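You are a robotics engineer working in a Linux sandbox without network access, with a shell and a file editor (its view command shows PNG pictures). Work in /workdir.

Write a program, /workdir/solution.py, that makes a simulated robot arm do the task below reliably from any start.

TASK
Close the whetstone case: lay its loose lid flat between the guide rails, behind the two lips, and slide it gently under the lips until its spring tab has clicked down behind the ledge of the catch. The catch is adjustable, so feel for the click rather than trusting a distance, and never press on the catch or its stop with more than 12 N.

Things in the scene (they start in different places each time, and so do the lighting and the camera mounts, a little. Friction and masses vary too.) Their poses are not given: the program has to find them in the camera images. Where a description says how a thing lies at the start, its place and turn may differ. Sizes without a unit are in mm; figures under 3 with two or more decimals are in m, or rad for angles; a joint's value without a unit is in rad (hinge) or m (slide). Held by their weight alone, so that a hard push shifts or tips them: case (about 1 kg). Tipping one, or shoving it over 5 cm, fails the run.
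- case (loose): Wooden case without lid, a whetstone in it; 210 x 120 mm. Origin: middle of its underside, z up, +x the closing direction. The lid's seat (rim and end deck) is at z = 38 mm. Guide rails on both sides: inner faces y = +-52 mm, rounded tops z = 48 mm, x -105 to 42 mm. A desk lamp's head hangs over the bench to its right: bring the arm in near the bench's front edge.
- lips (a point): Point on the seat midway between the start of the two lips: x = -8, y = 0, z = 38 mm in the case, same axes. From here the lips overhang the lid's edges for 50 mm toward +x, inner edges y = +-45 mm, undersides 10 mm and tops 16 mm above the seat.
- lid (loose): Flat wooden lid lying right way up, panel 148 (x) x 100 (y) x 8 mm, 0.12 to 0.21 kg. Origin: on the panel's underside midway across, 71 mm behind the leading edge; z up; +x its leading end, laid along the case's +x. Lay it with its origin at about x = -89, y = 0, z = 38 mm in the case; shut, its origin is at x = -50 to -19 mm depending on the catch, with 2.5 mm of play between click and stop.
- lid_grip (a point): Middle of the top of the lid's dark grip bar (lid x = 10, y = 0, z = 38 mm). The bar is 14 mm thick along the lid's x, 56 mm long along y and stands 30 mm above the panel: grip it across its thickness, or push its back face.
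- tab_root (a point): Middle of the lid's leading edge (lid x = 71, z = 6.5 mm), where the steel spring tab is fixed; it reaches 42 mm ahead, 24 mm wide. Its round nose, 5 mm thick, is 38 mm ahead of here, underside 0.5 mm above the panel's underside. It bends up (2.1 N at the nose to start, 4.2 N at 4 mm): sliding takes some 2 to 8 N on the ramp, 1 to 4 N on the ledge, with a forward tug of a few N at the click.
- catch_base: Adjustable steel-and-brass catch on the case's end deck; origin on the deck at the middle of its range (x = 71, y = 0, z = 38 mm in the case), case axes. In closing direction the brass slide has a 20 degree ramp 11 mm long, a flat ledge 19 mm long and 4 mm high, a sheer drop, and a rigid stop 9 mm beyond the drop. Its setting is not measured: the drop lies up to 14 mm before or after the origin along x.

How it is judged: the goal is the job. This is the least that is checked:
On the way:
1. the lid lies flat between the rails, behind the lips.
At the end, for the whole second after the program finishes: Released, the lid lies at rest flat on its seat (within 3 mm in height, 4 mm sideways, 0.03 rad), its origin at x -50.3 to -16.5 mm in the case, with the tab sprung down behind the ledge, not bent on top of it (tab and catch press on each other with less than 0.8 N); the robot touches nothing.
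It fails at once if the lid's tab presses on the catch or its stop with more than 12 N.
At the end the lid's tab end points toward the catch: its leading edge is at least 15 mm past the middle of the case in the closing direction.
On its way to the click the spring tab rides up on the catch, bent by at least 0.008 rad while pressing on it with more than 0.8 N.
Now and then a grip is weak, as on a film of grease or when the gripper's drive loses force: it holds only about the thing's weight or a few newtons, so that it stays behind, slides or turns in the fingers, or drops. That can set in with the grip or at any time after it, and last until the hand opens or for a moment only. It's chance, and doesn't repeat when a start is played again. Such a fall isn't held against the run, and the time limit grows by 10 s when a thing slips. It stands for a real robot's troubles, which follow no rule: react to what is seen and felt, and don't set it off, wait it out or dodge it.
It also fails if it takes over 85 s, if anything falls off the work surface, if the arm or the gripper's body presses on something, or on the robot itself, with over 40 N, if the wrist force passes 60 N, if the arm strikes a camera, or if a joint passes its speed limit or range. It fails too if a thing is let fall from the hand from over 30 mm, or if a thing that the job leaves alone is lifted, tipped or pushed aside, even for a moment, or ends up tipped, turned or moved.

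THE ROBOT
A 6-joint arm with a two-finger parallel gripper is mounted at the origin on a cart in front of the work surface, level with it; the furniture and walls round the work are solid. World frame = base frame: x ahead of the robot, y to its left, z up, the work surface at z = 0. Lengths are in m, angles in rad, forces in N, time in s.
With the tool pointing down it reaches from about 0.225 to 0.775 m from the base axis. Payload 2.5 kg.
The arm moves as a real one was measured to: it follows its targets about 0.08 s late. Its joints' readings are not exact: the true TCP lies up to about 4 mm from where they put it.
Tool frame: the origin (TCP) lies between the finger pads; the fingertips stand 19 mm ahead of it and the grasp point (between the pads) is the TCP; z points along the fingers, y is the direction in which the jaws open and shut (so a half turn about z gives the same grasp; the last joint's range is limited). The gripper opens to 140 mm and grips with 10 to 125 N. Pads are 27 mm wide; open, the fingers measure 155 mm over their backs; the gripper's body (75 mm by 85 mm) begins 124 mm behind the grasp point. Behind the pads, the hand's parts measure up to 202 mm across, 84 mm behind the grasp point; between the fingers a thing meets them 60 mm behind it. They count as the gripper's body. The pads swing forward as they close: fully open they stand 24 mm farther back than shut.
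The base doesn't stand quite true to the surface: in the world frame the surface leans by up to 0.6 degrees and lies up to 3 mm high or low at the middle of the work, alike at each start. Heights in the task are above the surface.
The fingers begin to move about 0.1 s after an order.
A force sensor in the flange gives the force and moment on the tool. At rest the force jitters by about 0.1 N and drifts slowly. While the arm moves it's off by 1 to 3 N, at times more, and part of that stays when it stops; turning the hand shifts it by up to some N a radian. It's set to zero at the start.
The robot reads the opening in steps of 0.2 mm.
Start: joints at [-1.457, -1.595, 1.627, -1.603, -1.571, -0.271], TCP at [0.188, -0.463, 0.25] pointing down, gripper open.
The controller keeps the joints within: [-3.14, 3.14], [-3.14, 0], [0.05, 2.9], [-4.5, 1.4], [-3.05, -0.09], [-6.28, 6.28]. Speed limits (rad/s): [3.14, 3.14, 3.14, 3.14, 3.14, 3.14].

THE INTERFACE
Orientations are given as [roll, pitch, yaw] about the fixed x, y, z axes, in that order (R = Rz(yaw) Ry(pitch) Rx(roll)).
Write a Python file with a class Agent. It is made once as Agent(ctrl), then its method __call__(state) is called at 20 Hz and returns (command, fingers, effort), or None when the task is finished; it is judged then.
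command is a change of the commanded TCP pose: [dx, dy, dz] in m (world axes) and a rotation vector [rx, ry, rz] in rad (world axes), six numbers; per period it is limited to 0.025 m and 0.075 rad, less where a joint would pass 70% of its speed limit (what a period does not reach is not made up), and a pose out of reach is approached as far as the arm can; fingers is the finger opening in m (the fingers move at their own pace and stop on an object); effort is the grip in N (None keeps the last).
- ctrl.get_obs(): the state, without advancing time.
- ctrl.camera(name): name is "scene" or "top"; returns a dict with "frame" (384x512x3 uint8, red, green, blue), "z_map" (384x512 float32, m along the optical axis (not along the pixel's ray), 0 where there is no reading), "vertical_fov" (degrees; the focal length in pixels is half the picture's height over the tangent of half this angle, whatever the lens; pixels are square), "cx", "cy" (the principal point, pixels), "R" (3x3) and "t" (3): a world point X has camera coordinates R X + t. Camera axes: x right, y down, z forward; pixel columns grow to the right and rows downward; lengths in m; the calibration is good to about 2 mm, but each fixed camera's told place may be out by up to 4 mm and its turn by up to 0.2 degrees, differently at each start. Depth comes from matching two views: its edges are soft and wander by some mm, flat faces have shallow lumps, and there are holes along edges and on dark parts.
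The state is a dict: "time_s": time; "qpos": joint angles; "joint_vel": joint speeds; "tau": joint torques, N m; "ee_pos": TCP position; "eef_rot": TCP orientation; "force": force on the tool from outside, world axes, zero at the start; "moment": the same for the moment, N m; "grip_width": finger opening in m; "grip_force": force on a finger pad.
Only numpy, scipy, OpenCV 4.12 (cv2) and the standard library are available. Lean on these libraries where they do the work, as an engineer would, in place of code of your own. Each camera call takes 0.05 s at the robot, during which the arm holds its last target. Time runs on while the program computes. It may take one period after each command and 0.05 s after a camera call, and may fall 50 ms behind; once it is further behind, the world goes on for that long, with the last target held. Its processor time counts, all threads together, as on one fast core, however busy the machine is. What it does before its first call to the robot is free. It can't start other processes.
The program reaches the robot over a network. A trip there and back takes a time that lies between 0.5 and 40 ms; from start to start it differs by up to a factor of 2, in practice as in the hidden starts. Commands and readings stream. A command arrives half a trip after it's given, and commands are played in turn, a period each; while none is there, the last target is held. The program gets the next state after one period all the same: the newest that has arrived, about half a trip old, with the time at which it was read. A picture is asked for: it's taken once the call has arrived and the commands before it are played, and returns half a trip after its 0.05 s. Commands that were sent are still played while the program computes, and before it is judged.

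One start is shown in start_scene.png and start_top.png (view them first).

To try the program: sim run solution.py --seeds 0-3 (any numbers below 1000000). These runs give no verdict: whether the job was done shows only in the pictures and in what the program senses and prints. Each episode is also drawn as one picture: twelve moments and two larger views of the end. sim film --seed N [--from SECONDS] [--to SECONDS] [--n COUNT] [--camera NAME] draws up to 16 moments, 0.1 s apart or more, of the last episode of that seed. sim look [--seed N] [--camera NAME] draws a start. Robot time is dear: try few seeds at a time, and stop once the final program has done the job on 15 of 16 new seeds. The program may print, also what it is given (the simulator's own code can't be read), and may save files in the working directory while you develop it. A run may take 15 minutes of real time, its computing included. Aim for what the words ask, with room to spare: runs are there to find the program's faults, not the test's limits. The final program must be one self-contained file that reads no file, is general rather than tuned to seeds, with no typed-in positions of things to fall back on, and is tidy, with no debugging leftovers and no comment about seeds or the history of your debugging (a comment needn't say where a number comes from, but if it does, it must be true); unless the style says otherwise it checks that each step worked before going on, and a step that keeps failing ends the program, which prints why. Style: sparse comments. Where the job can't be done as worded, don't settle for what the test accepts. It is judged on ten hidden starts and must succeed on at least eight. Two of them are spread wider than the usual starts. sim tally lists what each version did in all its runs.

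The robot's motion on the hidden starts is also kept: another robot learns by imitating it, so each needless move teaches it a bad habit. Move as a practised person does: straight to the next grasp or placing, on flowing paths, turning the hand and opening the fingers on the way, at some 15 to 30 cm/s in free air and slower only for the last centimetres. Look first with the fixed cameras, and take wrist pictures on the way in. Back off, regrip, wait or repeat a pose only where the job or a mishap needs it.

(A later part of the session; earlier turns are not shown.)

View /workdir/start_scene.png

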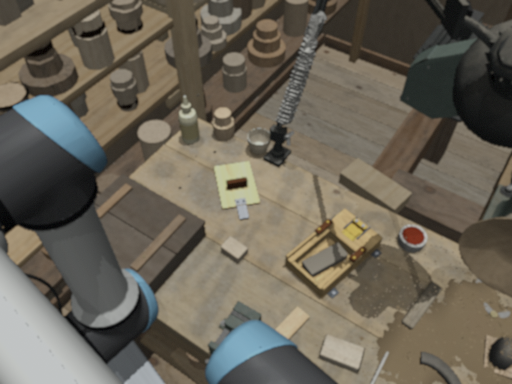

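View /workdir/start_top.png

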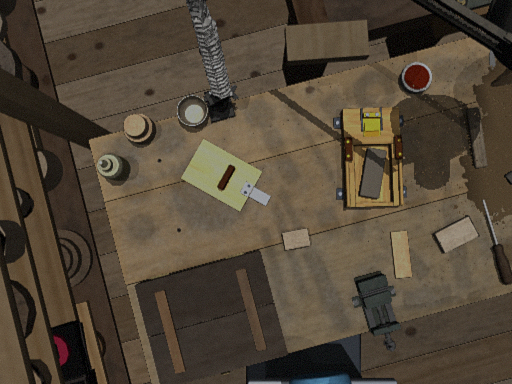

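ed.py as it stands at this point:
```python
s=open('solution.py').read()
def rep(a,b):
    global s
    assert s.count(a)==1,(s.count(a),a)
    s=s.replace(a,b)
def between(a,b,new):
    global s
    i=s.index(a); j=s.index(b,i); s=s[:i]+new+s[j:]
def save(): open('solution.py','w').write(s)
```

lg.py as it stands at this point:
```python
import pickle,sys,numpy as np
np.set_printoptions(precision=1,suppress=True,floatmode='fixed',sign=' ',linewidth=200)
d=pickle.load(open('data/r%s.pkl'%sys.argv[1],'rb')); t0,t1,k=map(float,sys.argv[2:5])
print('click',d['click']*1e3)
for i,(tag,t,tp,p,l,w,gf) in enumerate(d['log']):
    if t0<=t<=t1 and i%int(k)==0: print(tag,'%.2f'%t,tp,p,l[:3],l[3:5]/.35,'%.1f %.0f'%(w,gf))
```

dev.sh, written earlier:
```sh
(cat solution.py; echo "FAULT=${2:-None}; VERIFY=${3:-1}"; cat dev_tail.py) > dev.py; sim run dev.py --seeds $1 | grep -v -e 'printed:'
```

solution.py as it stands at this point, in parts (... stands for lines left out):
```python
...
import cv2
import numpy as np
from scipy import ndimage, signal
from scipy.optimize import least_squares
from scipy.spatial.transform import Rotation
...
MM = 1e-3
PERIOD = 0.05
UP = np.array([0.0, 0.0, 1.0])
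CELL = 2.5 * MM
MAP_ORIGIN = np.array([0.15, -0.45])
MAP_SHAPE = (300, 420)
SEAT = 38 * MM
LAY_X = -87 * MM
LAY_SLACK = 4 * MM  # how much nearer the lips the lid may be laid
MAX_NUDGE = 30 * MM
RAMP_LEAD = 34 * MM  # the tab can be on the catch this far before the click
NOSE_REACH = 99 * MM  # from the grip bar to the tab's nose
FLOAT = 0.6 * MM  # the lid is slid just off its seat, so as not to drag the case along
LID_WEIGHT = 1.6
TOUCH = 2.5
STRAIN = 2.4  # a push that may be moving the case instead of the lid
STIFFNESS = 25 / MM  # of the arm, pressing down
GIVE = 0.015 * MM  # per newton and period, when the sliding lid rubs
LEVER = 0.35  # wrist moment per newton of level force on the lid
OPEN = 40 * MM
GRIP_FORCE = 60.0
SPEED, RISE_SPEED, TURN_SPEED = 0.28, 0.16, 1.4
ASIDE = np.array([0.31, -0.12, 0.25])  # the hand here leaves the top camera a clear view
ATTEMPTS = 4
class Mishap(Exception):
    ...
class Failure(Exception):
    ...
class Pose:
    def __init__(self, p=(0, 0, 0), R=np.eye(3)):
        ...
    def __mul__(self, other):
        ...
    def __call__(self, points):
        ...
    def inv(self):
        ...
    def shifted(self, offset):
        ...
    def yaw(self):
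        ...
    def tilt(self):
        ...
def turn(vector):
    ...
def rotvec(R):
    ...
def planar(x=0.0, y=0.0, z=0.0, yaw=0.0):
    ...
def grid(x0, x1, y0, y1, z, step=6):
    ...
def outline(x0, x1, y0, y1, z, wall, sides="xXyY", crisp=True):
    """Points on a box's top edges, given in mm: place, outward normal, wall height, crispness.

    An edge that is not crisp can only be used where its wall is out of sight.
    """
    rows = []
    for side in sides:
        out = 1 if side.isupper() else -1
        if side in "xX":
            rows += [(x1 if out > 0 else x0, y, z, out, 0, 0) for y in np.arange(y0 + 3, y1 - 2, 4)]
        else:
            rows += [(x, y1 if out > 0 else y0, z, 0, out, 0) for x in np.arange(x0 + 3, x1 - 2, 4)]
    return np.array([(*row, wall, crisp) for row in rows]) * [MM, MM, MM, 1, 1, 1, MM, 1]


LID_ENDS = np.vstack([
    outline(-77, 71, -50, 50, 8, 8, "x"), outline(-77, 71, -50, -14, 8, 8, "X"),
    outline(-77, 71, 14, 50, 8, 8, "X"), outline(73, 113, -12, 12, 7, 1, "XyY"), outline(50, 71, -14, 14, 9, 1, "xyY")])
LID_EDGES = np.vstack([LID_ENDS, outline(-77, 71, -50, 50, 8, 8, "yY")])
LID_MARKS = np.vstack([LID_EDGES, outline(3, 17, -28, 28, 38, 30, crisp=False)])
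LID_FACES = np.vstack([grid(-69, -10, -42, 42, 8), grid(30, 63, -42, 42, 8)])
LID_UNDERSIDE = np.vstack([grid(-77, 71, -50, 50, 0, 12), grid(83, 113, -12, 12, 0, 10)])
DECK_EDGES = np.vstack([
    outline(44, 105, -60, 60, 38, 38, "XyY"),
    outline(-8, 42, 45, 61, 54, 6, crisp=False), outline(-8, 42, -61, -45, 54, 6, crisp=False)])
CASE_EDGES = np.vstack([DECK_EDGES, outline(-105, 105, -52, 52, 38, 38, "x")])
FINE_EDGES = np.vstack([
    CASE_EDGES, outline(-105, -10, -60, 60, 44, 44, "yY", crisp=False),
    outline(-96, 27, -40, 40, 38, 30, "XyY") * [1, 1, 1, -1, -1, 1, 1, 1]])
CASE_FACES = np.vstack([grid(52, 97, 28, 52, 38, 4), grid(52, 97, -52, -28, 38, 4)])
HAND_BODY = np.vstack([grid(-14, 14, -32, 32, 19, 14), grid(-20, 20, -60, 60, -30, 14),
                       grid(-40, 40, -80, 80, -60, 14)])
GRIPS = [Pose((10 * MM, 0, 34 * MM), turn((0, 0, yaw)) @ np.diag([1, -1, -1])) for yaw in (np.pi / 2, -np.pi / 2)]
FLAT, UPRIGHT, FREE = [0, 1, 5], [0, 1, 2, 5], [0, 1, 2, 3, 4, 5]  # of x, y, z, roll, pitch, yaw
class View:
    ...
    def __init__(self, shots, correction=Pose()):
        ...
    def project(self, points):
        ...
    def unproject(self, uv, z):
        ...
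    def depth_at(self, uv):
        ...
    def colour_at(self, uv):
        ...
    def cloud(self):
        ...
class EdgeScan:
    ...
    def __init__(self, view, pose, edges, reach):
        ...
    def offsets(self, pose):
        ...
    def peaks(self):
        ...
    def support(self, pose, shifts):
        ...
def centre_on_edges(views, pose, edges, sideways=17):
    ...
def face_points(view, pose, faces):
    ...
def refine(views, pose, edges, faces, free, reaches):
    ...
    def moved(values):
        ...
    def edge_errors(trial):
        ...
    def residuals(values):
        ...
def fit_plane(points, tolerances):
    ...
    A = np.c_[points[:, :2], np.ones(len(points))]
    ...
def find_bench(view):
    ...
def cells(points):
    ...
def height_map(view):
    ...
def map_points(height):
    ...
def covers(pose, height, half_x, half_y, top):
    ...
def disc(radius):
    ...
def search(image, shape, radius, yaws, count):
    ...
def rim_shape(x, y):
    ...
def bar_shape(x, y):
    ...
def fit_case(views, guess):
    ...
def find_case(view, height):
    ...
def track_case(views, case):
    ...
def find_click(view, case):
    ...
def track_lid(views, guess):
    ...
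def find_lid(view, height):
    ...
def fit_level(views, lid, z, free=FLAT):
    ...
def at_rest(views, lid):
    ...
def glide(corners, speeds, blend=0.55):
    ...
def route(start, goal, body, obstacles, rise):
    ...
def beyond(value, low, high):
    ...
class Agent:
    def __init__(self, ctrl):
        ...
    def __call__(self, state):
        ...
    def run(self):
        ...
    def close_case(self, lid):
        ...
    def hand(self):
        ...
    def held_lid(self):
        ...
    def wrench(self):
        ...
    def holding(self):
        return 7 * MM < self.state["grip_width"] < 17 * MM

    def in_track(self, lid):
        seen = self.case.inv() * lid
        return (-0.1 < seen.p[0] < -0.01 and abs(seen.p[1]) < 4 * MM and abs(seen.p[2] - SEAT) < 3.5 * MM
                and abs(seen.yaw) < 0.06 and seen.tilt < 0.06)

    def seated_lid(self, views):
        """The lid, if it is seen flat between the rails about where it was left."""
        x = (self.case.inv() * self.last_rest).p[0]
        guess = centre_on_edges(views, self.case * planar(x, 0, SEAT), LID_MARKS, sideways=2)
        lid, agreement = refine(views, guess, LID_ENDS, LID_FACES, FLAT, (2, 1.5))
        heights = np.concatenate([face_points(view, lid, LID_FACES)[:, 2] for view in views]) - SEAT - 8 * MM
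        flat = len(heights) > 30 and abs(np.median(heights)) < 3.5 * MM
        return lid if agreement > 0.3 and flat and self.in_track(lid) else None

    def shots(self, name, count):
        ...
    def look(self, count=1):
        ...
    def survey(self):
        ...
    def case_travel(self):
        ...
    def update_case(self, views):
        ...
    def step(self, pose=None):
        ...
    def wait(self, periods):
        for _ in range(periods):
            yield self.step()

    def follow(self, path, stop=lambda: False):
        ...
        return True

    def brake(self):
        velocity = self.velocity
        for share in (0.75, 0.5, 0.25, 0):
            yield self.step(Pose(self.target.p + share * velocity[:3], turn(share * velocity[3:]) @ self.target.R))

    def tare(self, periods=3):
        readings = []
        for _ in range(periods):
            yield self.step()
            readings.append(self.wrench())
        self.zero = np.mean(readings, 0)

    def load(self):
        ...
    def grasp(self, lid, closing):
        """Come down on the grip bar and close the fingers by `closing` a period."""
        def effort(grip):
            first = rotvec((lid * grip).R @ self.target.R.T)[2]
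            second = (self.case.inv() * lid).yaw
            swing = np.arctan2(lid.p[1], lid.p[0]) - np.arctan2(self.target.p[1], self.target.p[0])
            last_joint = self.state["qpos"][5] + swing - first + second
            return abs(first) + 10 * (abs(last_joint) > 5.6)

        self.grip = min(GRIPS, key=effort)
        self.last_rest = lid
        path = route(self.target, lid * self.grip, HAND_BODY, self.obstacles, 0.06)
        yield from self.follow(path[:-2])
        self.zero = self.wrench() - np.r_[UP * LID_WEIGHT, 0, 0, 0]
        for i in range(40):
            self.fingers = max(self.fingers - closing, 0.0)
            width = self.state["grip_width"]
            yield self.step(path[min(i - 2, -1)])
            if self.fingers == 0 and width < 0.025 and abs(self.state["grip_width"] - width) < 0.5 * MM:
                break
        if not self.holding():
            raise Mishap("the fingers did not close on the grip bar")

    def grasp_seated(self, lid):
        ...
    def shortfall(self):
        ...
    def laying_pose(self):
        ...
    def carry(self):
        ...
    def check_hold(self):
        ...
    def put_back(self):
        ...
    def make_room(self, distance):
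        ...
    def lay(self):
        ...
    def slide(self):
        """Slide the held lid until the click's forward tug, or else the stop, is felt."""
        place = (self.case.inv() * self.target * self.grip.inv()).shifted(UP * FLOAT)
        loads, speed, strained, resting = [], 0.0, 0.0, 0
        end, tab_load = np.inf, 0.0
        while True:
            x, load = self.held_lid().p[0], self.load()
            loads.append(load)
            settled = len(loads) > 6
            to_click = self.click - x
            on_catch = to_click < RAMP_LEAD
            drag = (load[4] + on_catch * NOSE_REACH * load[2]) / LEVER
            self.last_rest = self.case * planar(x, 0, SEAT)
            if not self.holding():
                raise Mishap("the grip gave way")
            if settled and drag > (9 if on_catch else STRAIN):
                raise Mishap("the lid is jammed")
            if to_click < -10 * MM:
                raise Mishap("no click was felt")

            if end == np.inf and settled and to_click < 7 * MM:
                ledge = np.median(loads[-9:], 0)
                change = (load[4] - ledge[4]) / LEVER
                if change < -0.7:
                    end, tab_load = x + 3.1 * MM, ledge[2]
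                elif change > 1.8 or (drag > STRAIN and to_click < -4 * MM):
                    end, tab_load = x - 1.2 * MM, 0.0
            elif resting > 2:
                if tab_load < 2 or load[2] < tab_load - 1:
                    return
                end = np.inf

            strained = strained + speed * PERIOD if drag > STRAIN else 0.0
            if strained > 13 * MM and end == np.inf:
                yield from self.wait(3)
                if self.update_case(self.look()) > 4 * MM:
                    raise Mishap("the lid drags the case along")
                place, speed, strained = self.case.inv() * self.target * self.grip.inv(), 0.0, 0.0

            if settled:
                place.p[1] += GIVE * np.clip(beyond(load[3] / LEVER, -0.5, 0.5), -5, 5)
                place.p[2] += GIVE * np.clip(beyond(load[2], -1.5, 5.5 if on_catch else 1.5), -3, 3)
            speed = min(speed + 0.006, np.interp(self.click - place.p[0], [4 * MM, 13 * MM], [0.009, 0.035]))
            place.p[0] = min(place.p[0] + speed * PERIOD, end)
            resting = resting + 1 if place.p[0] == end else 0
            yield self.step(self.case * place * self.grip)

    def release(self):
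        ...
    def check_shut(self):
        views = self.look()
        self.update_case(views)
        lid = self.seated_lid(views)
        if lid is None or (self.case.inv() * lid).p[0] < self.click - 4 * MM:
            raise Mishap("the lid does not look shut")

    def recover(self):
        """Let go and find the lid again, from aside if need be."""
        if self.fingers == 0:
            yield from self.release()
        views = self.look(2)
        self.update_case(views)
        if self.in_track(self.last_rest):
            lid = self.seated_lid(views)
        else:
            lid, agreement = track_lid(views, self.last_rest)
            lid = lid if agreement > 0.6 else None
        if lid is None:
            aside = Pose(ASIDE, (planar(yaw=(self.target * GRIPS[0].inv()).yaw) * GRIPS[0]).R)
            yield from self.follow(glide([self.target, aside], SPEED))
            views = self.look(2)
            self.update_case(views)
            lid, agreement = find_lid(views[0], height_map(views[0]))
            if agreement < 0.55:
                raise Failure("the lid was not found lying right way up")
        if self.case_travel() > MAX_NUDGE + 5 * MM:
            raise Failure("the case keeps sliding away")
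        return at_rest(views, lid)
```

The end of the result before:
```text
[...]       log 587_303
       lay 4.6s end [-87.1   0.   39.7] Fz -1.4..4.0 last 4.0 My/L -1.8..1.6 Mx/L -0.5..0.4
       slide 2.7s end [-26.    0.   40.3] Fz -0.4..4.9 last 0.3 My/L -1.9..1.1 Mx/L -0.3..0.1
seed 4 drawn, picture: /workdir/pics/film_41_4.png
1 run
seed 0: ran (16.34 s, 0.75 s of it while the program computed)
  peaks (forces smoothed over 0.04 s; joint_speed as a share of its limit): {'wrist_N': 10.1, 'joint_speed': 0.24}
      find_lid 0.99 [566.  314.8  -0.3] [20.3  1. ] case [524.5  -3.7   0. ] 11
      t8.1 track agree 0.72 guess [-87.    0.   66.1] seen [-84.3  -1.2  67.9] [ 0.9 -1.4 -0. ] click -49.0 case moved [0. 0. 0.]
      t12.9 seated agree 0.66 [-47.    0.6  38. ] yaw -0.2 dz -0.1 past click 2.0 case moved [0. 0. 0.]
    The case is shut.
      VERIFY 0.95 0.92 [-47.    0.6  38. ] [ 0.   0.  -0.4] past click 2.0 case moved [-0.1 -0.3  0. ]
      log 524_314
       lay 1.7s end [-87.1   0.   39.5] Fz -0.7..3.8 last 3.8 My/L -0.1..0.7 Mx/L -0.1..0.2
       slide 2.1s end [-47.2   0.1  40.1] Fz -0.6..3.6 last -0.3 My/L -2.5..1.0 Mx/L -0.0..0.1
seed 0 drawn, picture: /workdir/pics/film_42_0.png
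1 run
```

```bash
cd /workdir; python3 - <<'E'
from ed import *
rep("def seated_lid(self, views):","def seated_lid(self, views, free=FLAT):")
rep("LID_ENDS, LID_FACES, FLAT,","LID_ENDS, LID_FACES, free,")
rep("        lid = self.seated_lid(views)\n        if lid is None or","        lid = self.seated_lid(views, free=[0, 1])\n        if lid is None or")
rep("def tare(self, periods=3):","def tare(self):")
rep("        for _ in range(periods):\n            yield self.step()\n            readings","        for _ in range(3):\n            yield self.step()\n            readings")
rep("        def effort(grip):\n","        def turning(grip):\n")
rep("key=effort","key=turning")
rep('''outline(73, 113, -12, 12, 7, 1, "XyY"), outline(50''','''outline(73, 113, -12, 12, 7, 1, "XyY"),\n    outline(50''')
rep("            elif resting > 2:\n","            elif resting > 2:  # a tab that has sprung down no longer lifts the lid\n")
save()
E
python3 lg.py 575_295 7.7 11 2; sim film --seed 302 --from 7.8 --to 12.5 --n 6 --camera scene; sim run solution.py --seeds 1000-1007
```

```text
click -45.5
lay 7.86 [-79.0  -1.5  82.4] [-78.9  -1.7  84.2] [-0.2 -0.0  0.5] [ 0.0  0.1] 11.3 60
lay 7.96 [-79.6  -1.2  78.9] [-79.1  -1.6  83.5] [-0.7  1.1  0.4] [ 0.0  0.2] 11.3 60
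lay 8.06 [-80.3  -0.9  75.3] [-79.5  -1.4  81.1] [ 0.3  0.8  0.0] [-0.0 -0.1] 11.3 60
lay 8.16 [-80.9  -0.6  71.8] [-80.0  -1.1  77.5] [-0.4  0.5  0.4] [-0.1 -0.6] 11.3 60
lay 8.26 [-81.5  -0.3  68.4] [-80.6  -0.8  73.9] [ 0.3  0.7  0.4] [-0.0 -0.8] 11.3 60
lay 8.36 [-81.5  -0.1  65.6] [-81.2  -0.5  70.4] [ 1.2  0.9  0.7] [-0.0 -1.1] 11.3 60
lay 8.46 [-79.7  -0.0  64.8] [-81.6  -0.2  67.1] [ 0.8  0.7  0.5] [-0.0 -1.5] 11.3 60
lay 8.56 [-77.2  -0.0  64.8] [-80.8  -0.1  65.0] [ 0.6  0.5  0.0] [-0.0 -1.7] 11.3 60
lay 8.66 [-74.7  -0.0  64.8] [-78.7  -0.1  64.6] [ 0.4  0.1  0.9] [-0.1 -1.6] 11.3 60
lay 8.76 [-72.2  -0.0  64.8] [-76.6  -0.0  64.6] [-2.4  0.2  0.7] [ 0.2  0.7] 11.3 60
lay 8.86 [-69.7  -0.0  64.8] [-74.2   0.0  64.6] [-2.9 -0.0  1.0] [ 0.1  1.2] 11.3 60
lay 8.96 [-67.2  -0.0  64.8] [-71.7   0.0  64.6] [-2.3  0.9  0.6] [ 0.0  1.2] 11.3 60
lay 9.06 [-64.7  -0.0  64.8] [-69.2   0.0  64.6] [-2.4  0.5  0.5] [ 0.0  1.2] 11.3 60
lay 9.16 [-63.0  -0.0  65.3] [-66.7   0.0  64.6] [-3.1  0.5  1.0] [ 0.1  1.1] 11.3 60
lay 9.26 [-63.6  -0.0  67.1] [-64.4   0.0  64.7] [-2.1  0.2 -0.3] [ 0.0  0.5] 11.3 60
lay 9.36 [-65.2  -0.0  69.6] [-63.5  -0.0  65.5] [-1.0  0.1 -0.7] [ 0.0 -0.5] 11.3 60
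lay 9.46 [-66.7  -0.0  72.1] [-64.2  -0.1  67.8] [ 0.4  0.6  0.2] [-0.0 -1.3] 11.3 60
lay 9.56 [-68.2  -0.0  74.6] [-65.8  -0.0  70.4] [ 0.2  0.9  0.4] [-0.0 -1.0] 11.3 60
lay 9.66 [-69.7  -0.0  77.2] [-67.3  -0.0  72.9] [-0.1  0.6  0.2] [-0.0 -0.7] 11.3 60
lay 9.76 [-70.8  -0.0  79.1] [-68.9   0.0  75.5] [ 0.2  0.3 -0.4] [-0.0 -0.4] 11.3 60
lay 9.86 [-71.0  -0.0  79.5] [-70.3   0.0  77.9] [ 0.0  0.2  0.2] [ 0.0  0.1] 11.3 60
lay 9.96 [-71.0  -0.0  79.5] [-71.1   0.1  79.2] [-0.5  1.1  0.4] [-0.0  0.2] 11.3 60
lay 10.06 [-84.3   1.3  79.4] [-84.4   1.4  79.5] [ 0.1 -0.1 -0.1] [-0.0 -0.1] 11.3 60
lay 10.34 [-85.1   0.9  77.6] [-84.4   1.3  79.3] [ 0.3 -0.2 -0.3] [ 0.0 -0.1] 11.3 60
lay 10.44 [-86.5   0.3  74.4] [-84.6   1.1  78.7] [ 0.6 -0.0  0.4] [ 0.0 -0.2] 11.3 60
lay 10.54 [-87.0   0.0  71.9] [-85.8   0.6  76.2] [ 0.5  0.1 -0.4] [ 0.0 -0.1] 11.3 60
lay 10.64 [-87.0   0.0  69.9] [-86.8   0.1  73.3] [ 0.4 -0.5 -0.4] [ 0.0 -0.1] 11.3 60
lay 10.74 [-87.0   0.0  67.9] [-87.1   0.0  71.0] [ 0.5 -0.3 -0.3] [ 0.0 -0.1] 11.3 60
lay 10.84 [-87.0   0.0  65.9] [-87.1  -0.0  69.0] [ 0.2 -0.3 -0.3] [ 0.1 -0.1] 11.3 60
lay 10.94 [-87.0   0.0  63.9] [-87.1  -0.0  67.0] [ 0.4 -0.8 -0.7] [ 0.0 -0.1] 11.3 60
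picture: /workdir/pics/part_1_302.png
seed 1000: ran (14.57 s, 0.74 s of it while the program computed)
  peaks (forces smoothed over 0.04 s; joint_speed as a share of its limit): {'wrist_N': 10.38, 'joint_speed': 0.59}
  printed:
    The case is shut.
seed 1001: ran (14.56 s, 0.58 s of it while the program computed)
  peaks (forces smoothed over 0.04 s; joint_speed as a share of its limit): {'wrist_N': 6.29, 'joint_speed': 0.4}
  printed:
    The case is shut.
seed 1002: ran (14.67 s, 0.69 s of it while the program computed)
  peaks (forces smoothed over 0.04 s; joint_speed as a share of its limit): {'wrist_N': 7.05, 'joint_speed': 0.57}
  printed:
    The case is shut.
seed 1003: ran (13.86 s, 0.78 s of it while the program computed)
  peaks (forces smoothed over 0.04 s; joint_speed as a share of its limit): {'wrist_N': 5.94, 'joint_speed': 0.28}
  printed:
    The case is shut.
seed 1004: ran (16.53 s, 0.97 s of it while the program computed)
  peaks (forces smoothed over 0.04 s; joint_speed as a share of its limit): {'wrist_N': 5.53, 'joint_speed': 0.38}
  printed:
    The case is shut.
seed 1005: ran (17.89 s, 1.01 s of it while the program computed)
  peaks (forces smoothed over 0.04 s; joint_speed as a share of its limit): {'wrist_N': 5.44, 'joint_speed': 0.38}
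  printed:
    9.5 s: the lid slipped in the fingers; letting it settle on its seat
    The case is shut.
seed 1006: ran (15.4 s, 0.82 s of it while the program computed)
  peaks (forces smoothed over 0.04 s; joint_speed as a share of its limit): {'wrist_N': 5.29, 'joint_speed': 0.35}
  printed:
    The case is shut.
seed 1007: ran (14.47 s, 0.6 s of it while the program computed)
  peaks (forces smoothed over 0.04 s; joint_speed as a share of its limit): {'wrist_N': 9.5, 'joint_speed': 0.31}
  printed:
    The case is shut.
seed 1000 drawn, picture: /workdir/pics/film_50_1000.png
seed 1001 drawn, picture: /workdir/pics/film_50_1001.png
seed 1002 drawn, picture: /workdir/pics/film_50_1002.png
seed 1003 drawn, picture: /workdir/pics/film_50_1003.png
seed 1004 drawn, picture: /workdir/pics/film_50_1004.png
seed 1005 drawn, picture: /workdir/pics/film_50_1005.png
seed 1006 drawn, picture: /workdir/pics/film_50_1006.png
seed 1007 drawn, picture: /workdir/pics/film_50_1007.png
8 run
```

```bash
cd /workdir; sim run solution.py --seeds 1008-1015 | grep -v -e drawn -e printed:; python3 - <<'E'
import cv2,glob,numpy as np
ims=[]
for s in range(1000,1016):
    im=cv2.imread(sorted(glob.glob(f'pics/film_*_{s}.png'))[-1])[675:,600:][130:340,210:480]; im=cv2.resize(im,None,fx=1.8,fy=1.8,interpolation=cv2.INTER_CUBIC); cv2.putText(im,str(s),(3,20),0,.7,(0,255,255),2); ims.append(im)
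cv2.imwrite('m.png',np.vstack([np.hstack(ims[i:i+4]) for i in range(0,16,4)]))
E
```

View /workdir/m.png

View /workdir/pics/part_1_302.png

```text
seed 1008: ran (14.52 s, 0.54 s of it while the program computed)
  peaks (forces smoothed over 0.04 s; joint_speed as a share of its limit): {'wrist_N': 5.7, 'joint_speed': 0.54}
    The case is shut.
seed 1009: ran (14.02 s, 0.9 s of it while the program computed)
  peaks (forces smoothed over 0.04 s; joint_speed as a share of its limit): {'wrist_N': 9.14, 'joint_speed': 0.28}
    The case is shut.
seed 1010: ran (14.34 s, 0.67 s of it while the program computed)
  peaks (forces smoothed over 0.04 s; joint_speed as a share of its limit): {'wrist_N': 5.13, 'joint_speed': 0.49}
    The case is shut.
seed 1011: ran (16.92 s, 0.52 s of it while the program computed)
  peaks (forces smoothed over 0.04 s; joint_speed as a share of its limit): {'wrist_N': 5.32, 'joint_speed': 0.23}
    5.7 s: the lid slipped out of the fingers
    The case is shut.
seed 1012: ran (15.37 s, 1.09 s of it while the program computed)
  peaks (forces smoothed over 0.04 s; joint_speed as a share of its limit): {'wrist_N': 7.66, 'joint_speed': 0.38}
    The case is shut.
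seed 1013: ran (14.46 s, 0.56 s of it while the program computed)
  peaks (forces smoothed over 0.04 s; joint_speed as a share of its limit): {'wrist_N': 9.11, 'joint_speed': 0.37}
    The case is shut.
seed 1014: ran (14.35 s, 0.57 s of it while the program computed)
  peaks (forces smoothed over 0.04 s; joint_speed as a share of its limit): {'wrist_N': 6.86, 'joint_speed': 0.54}
    The case is shut.
seed 1015: ran (14.27 s, 0.78 s of it while the program computed)
  peaks (forces smoothed over 0.04 s; joint_speed as a share of its limit): {'wrist_N': 7.28, 'joint_speed': 0.58}
    The case is shut.
8 run
```

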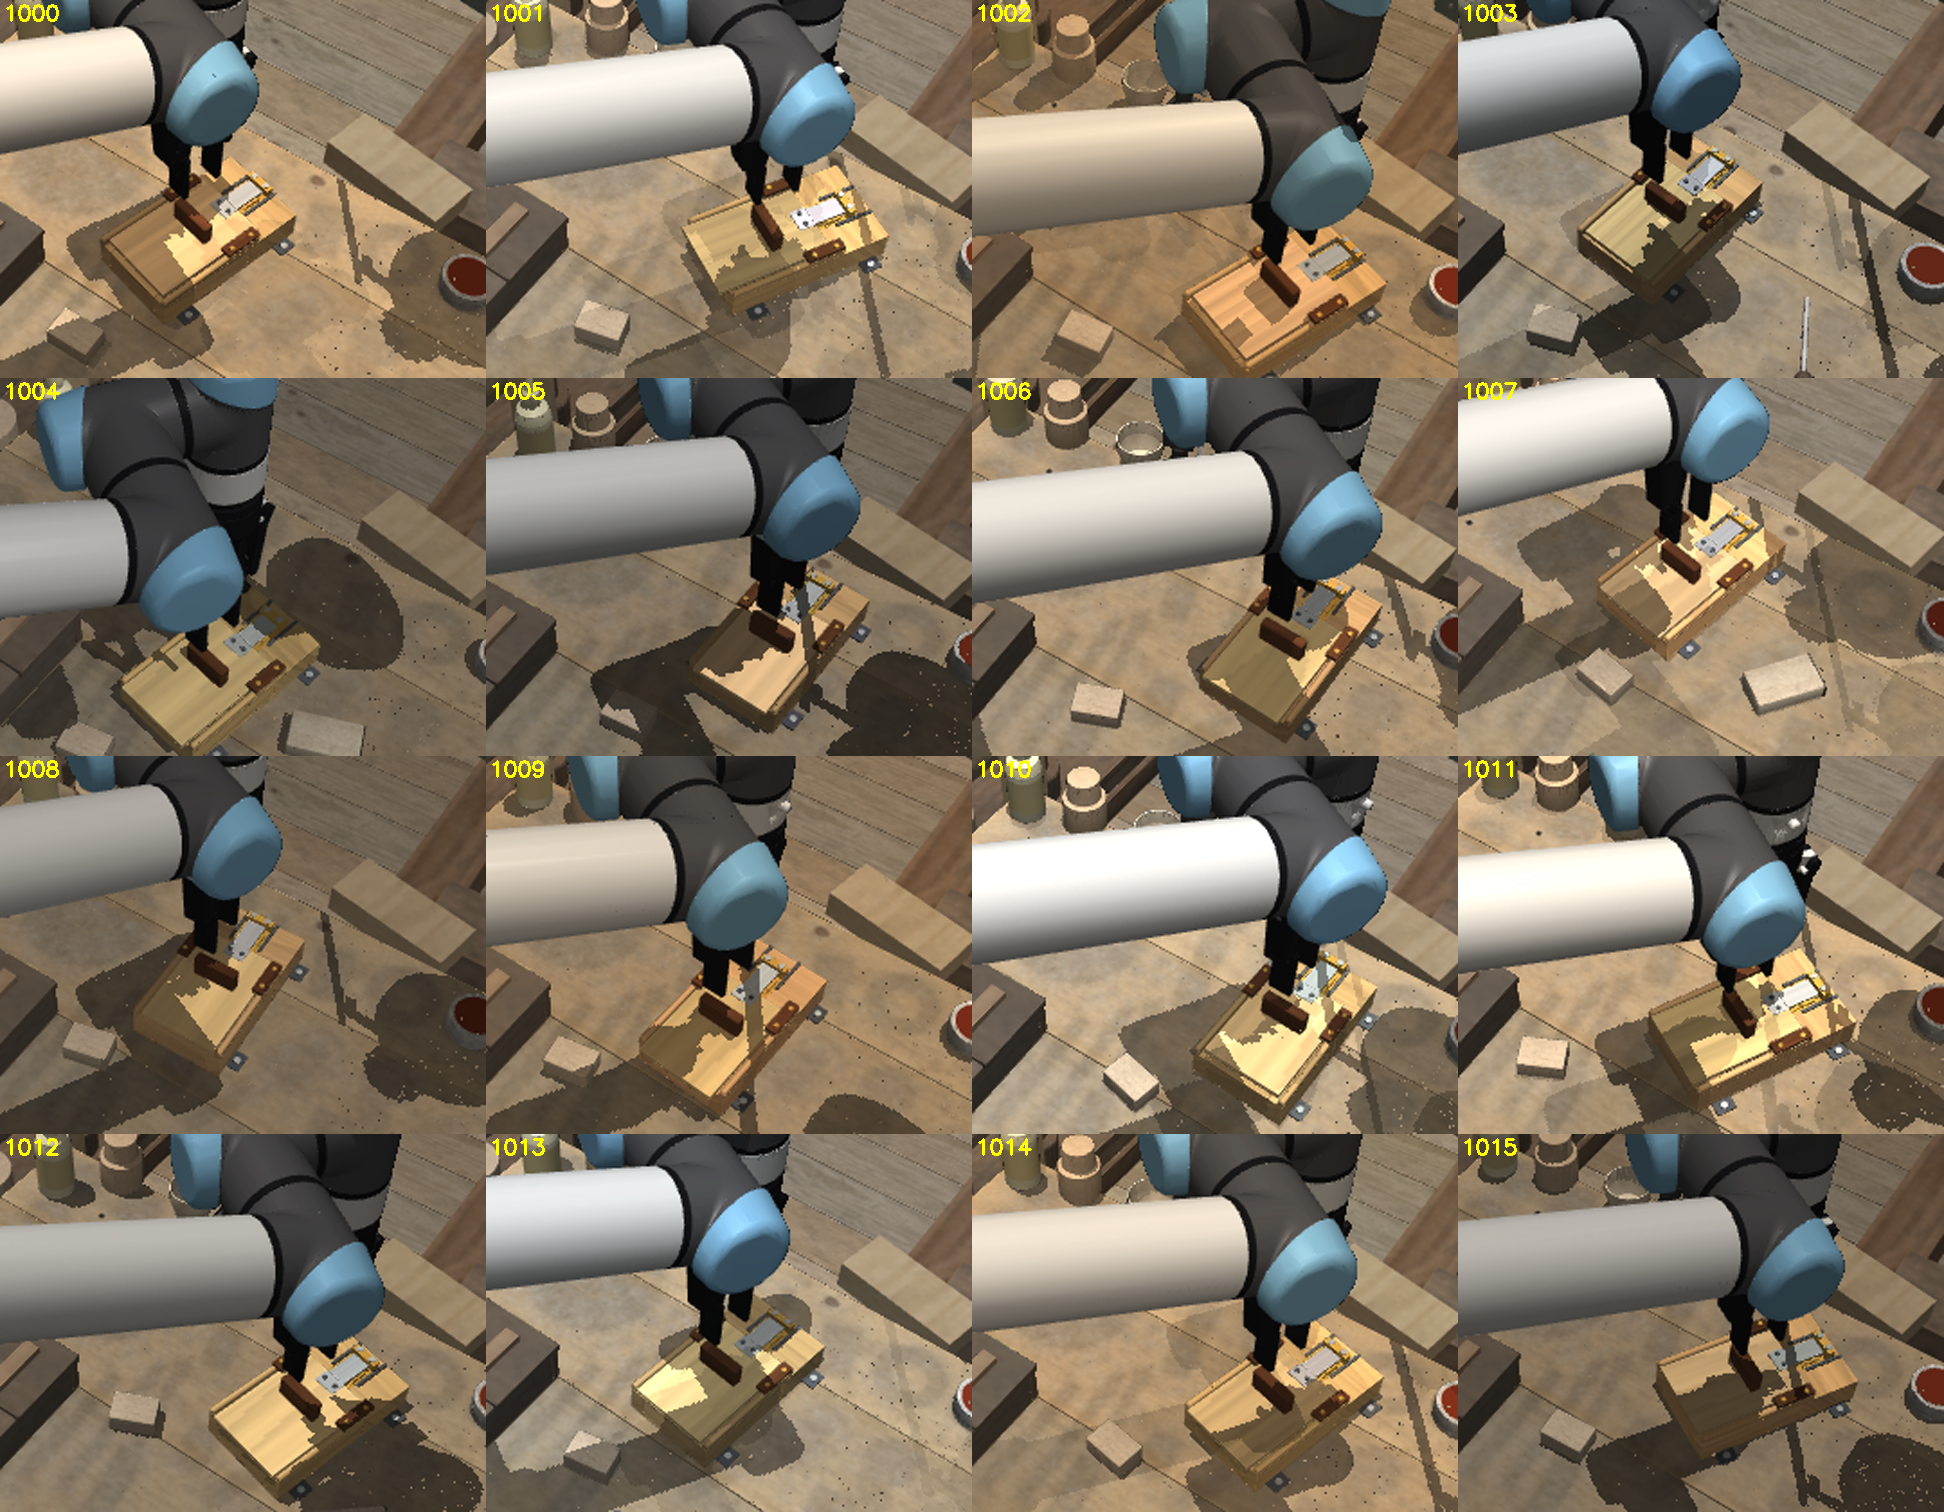

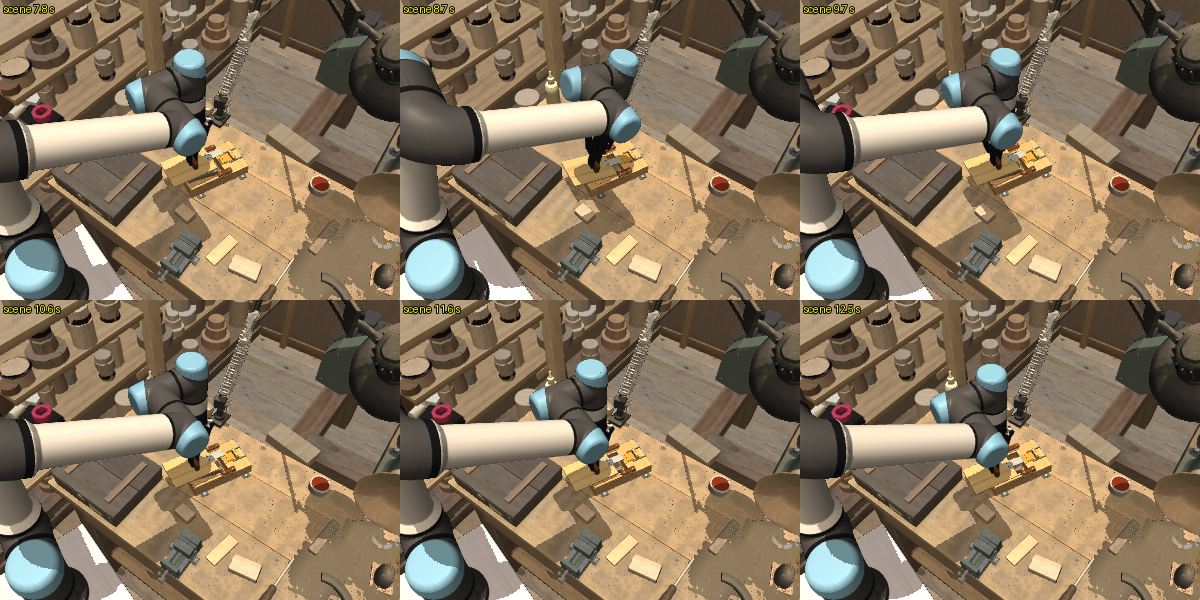

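```bash
cd /workdir; sed -n 1,50p solution.py; grep -n -i -e seed -e debug -e pickle -e 'open(' solution.py; awk 'length>121' solution.py; wc -l solution.py; sim tally | tail -40; rm -rf exp.py exp_body.py v*.py pv.py lg.py u.py ed.py grab.py dev.py dev.sh dev_tail.py looks data l.png m.png m2.png __pycache__; ls
```

```text
"""Close the whetstone case: lay the lid between the rails and slide it until its tab clicks.

Poses are in the bench frame (the world frame levelled to the work surface) unless named otherwise.
"""
import cv2
import numpy as np
from scipy import ndimage, signal
from scipy.optimize import least_squares
from scipy.spatial.transform import Rotation

cv2.setNumThreads(1)

MM = 1e-3
PERIOD = 0.05
UP = np.array([0.0, 0.0, 1.0])

CELL = 2.5 * MM
MAP_ORIGIN = np.array([0.15, -0.45])
MAP_SHAPE = (300, 420)

SEAT = 38 * MM
LAY_X = -87 * MM
LAY_SLACK = 4 * MM  # how much nearer the lips the lid may be laid
MAX_NUDGE = 30 * MM
RAMP_LEAD = 34 * MM  # the tab can be on the catch this far before the click
NOSE_REACH = 99 * MM  # from the grip bar to the tab's nose
FLOAT = 0.6 * MM  # the lid is slid just off its seat, so as not to drag the case along
LID_WEIGHT = 1.6
TOUCH = 2.5
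STRAIN = 2.4  # a push that may be moving the case instead of the lid
STIFFNESS = 25 / MM  # of the arm, pressing down
GIVE = 0.015 * MM  # per newton and period, when the sliding lid rubs
LEVER = 0.35  # wrist moment per newton of level force on the lid

OPEN = 40 * MM
GRIP_FORCE = 60.0
SPEED, RISE_SPEED, TURN_SPEED = 0.28, 0.16, 1.4
ASIDE = np.array([0.31, -0.12, 0.25])  # the hand here leaves the top camera a clear view
ATTEMPTS = 4


class Mishap(Exception):
    """A step went wrong; the job goes on after a fresh look."""


class Failure(Exception):
    """The job cannot go on."""


# ---------------------------------------------------------------- geometry
798 solution.py
versions 1-5: 17 runs
version 6, dev.py: 6 runs, on seeds 109-111,141,145-146; peak wrist force 13 N, highest fall 0 mm, largest shift of a thing to be left alone 0 mm
version 7, dev.py: 1 runs, on seeds 200; peak wrist force 7 N, highest fall 0 mm, largest shift of a thing to be left alone 0 mm
version 8, dev.py: 1 runs, on seeds 201; peak wrist force 10 N, highest fall 57 mm, largest shift of a thing to be left alone 0 mm
version 9, dev.py: 1 runs, on seeds 202; peak wrist force 5 N, highest fall 16 mm, largest shift of a thing to be left alone 0 mm
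version 10, dev.py: 1 runs, on seeds 203; peak wrist force 11 N, highest fall 0 mm, largest shift of a thing to be left alone 4 mm
version 11, dev.py: 1 runs, on seeds 204; peak wrist force 6 N, highest fall 0 mm, largest shift of a thing to be left alone 0 mm
version 12, dev.py: 1 runs, on seeds 205; peak wrist force 7 N, highest fall 0 mm, largest shift of a thing to be left alone 0 mm
version 13, dev.py: 1 runs, on seeds 206; peak wrist force 41 N, highest fall 10 mm, largest shift of a thing to be left alone 0 mm
version 14, dev.py: 1 runs, on seeds 207; peak wrist force 9 N, highest fall 20 mm, largest shift of a thing to be left alone 0 mm
version 15, dev.py: 8 runs, on seeds 300-307; peak wrist force 26 N, highest fall 0 mm, largest shift of a thing to be left alone 0 mm
version 16, dev.py: 3 runs, on seeds 0,4,302; peak wrist force 10 N, highest fall 0 mm, largest shift of a thing to be left alone 14 mm
version 17, solution.py as it stands: 16 runs, on seeds 1000-1015; peak wrist force 10 N, highest fall 0 mm, largest shift of a thing to be left alone 6 mm
pics
solution.py
start_scene.png
start_top.png
```

```bash
cd /workdir; sim tally solution.py; sim film --seed 1004 --from 6.5 --to 12 --n 12 --camera scene; cp $(ls -t pics/part*1004* | head -1) /tmp/a.png; sim film --seed 1005 --from 5 --to 13 --n 12 --camera scene; cp $(ls -t pics/part*1005* | head -1) /tmp/b.png
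```

View /tmp/a.png

View /tmp/b.png

```text
versions 1-5: 17 runs
version 6, dev.py: 6 runs, on seeds 109-111,141,145-146; peak wrist force 13 N, highest fall 0 mm, largest shift of a thing to be left alone 0 mm
version 7, dev.py: 1 runs, on seeds 200; peak wrist force 7 N, highest fall 0 mm, largest shift of a thing to be left alone 0 mm
version 8, dev.py: 1 runs, on seeds 201; peak wrist force 10 N, highest fall 57 mm, largest shift of a thing to be left alone 0 mm
version 9, dev.py: 1 runs, on seeds 202; peak wrist force 5 N, highest fall 16 mm, largest shift of a thing to be left alone 0 mm
version 10, dev.py: 1 runs, on seeds 203; peak wrist force 11 N, highest fall 0 mm, largest shift of a thing to be left alone 4 mm
version 11, dev.py: 1 runs, on seeds 204; peak wrist force 6 N, highest fall 0 mm, largest shift of a thing to be left alone 0 mm
version 12, dev.py: 1 runs, on seeds 205; peak wrist force 7 N, highest fall 0 mm, largest shift of a thing to be left alone 0 mm
version 13, dev.py: 1 runs, on seeds 206; peak wrist force 41 N, highest fall 10 mm, largest shift of a thing to be left alone 0 mm
version 14, dev.py: 1 runs, on seeds 207; peak wrist force 9 N, highest fall 20 mm, largest shift of a thing to be left alone 0 mm
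version 15, dev.py: 8 runs, on seeds 300-307; peak wrist force 26 N, highest fall 0 mm, largest shift of a thing to be left alone 0 mm
version 16, dev.py: 3 runs, on seeds 0,4,302; peak wrist force 10 N, highest fall 0 mm, largest shift of a thing to be left alone 14 mm
version 17, solution.py as it stands: 16 runs, on seeds 1000-1015; peak wrist force 10 N, highest fall 0 mm, largest shift of a thing to be left alone 6 mm
picture: /workdir/pics/part_2_1004.png
picture: /workdir/pics/part_3_1005.png
```

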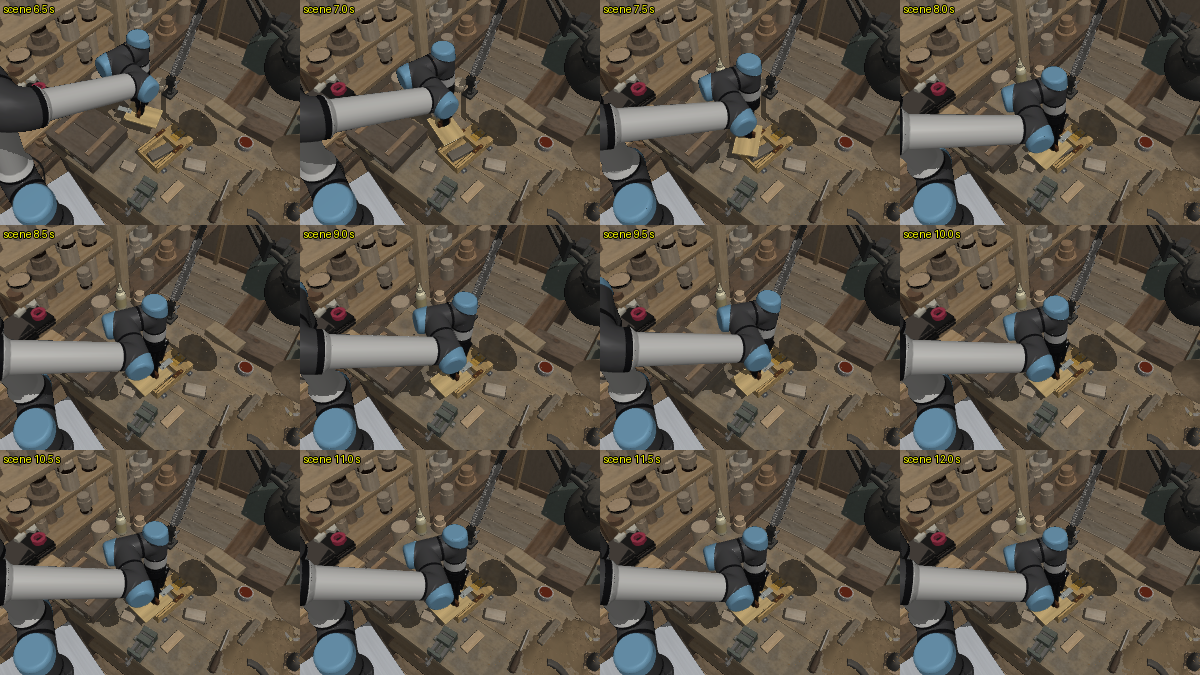

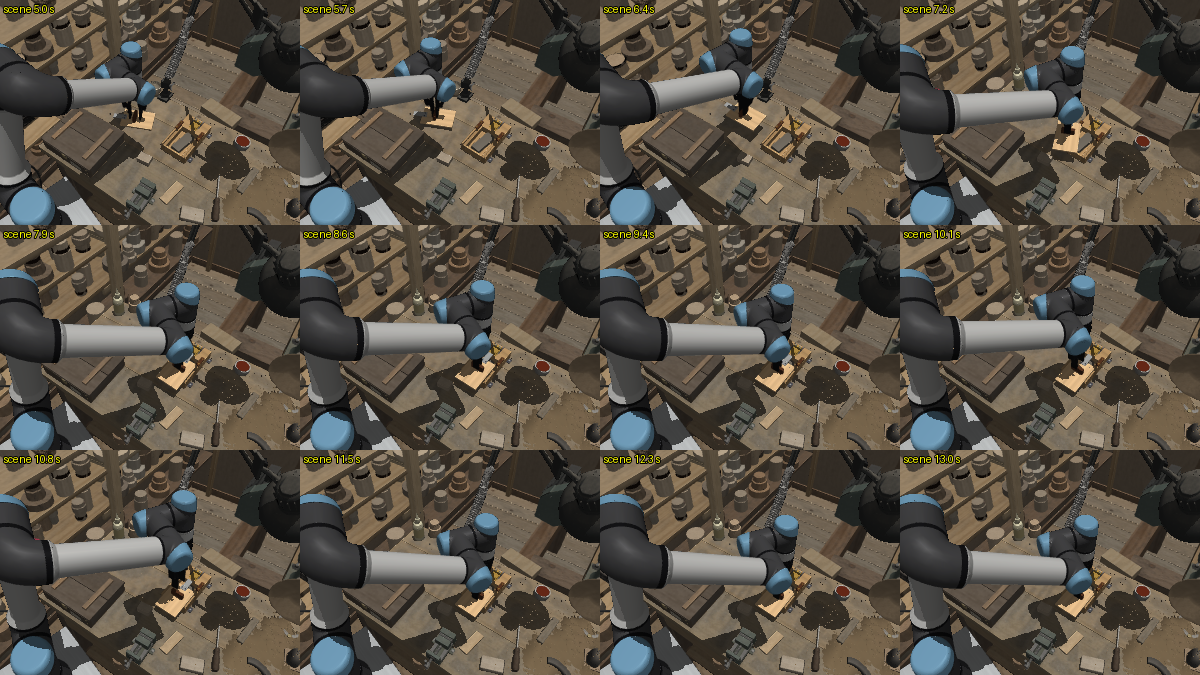

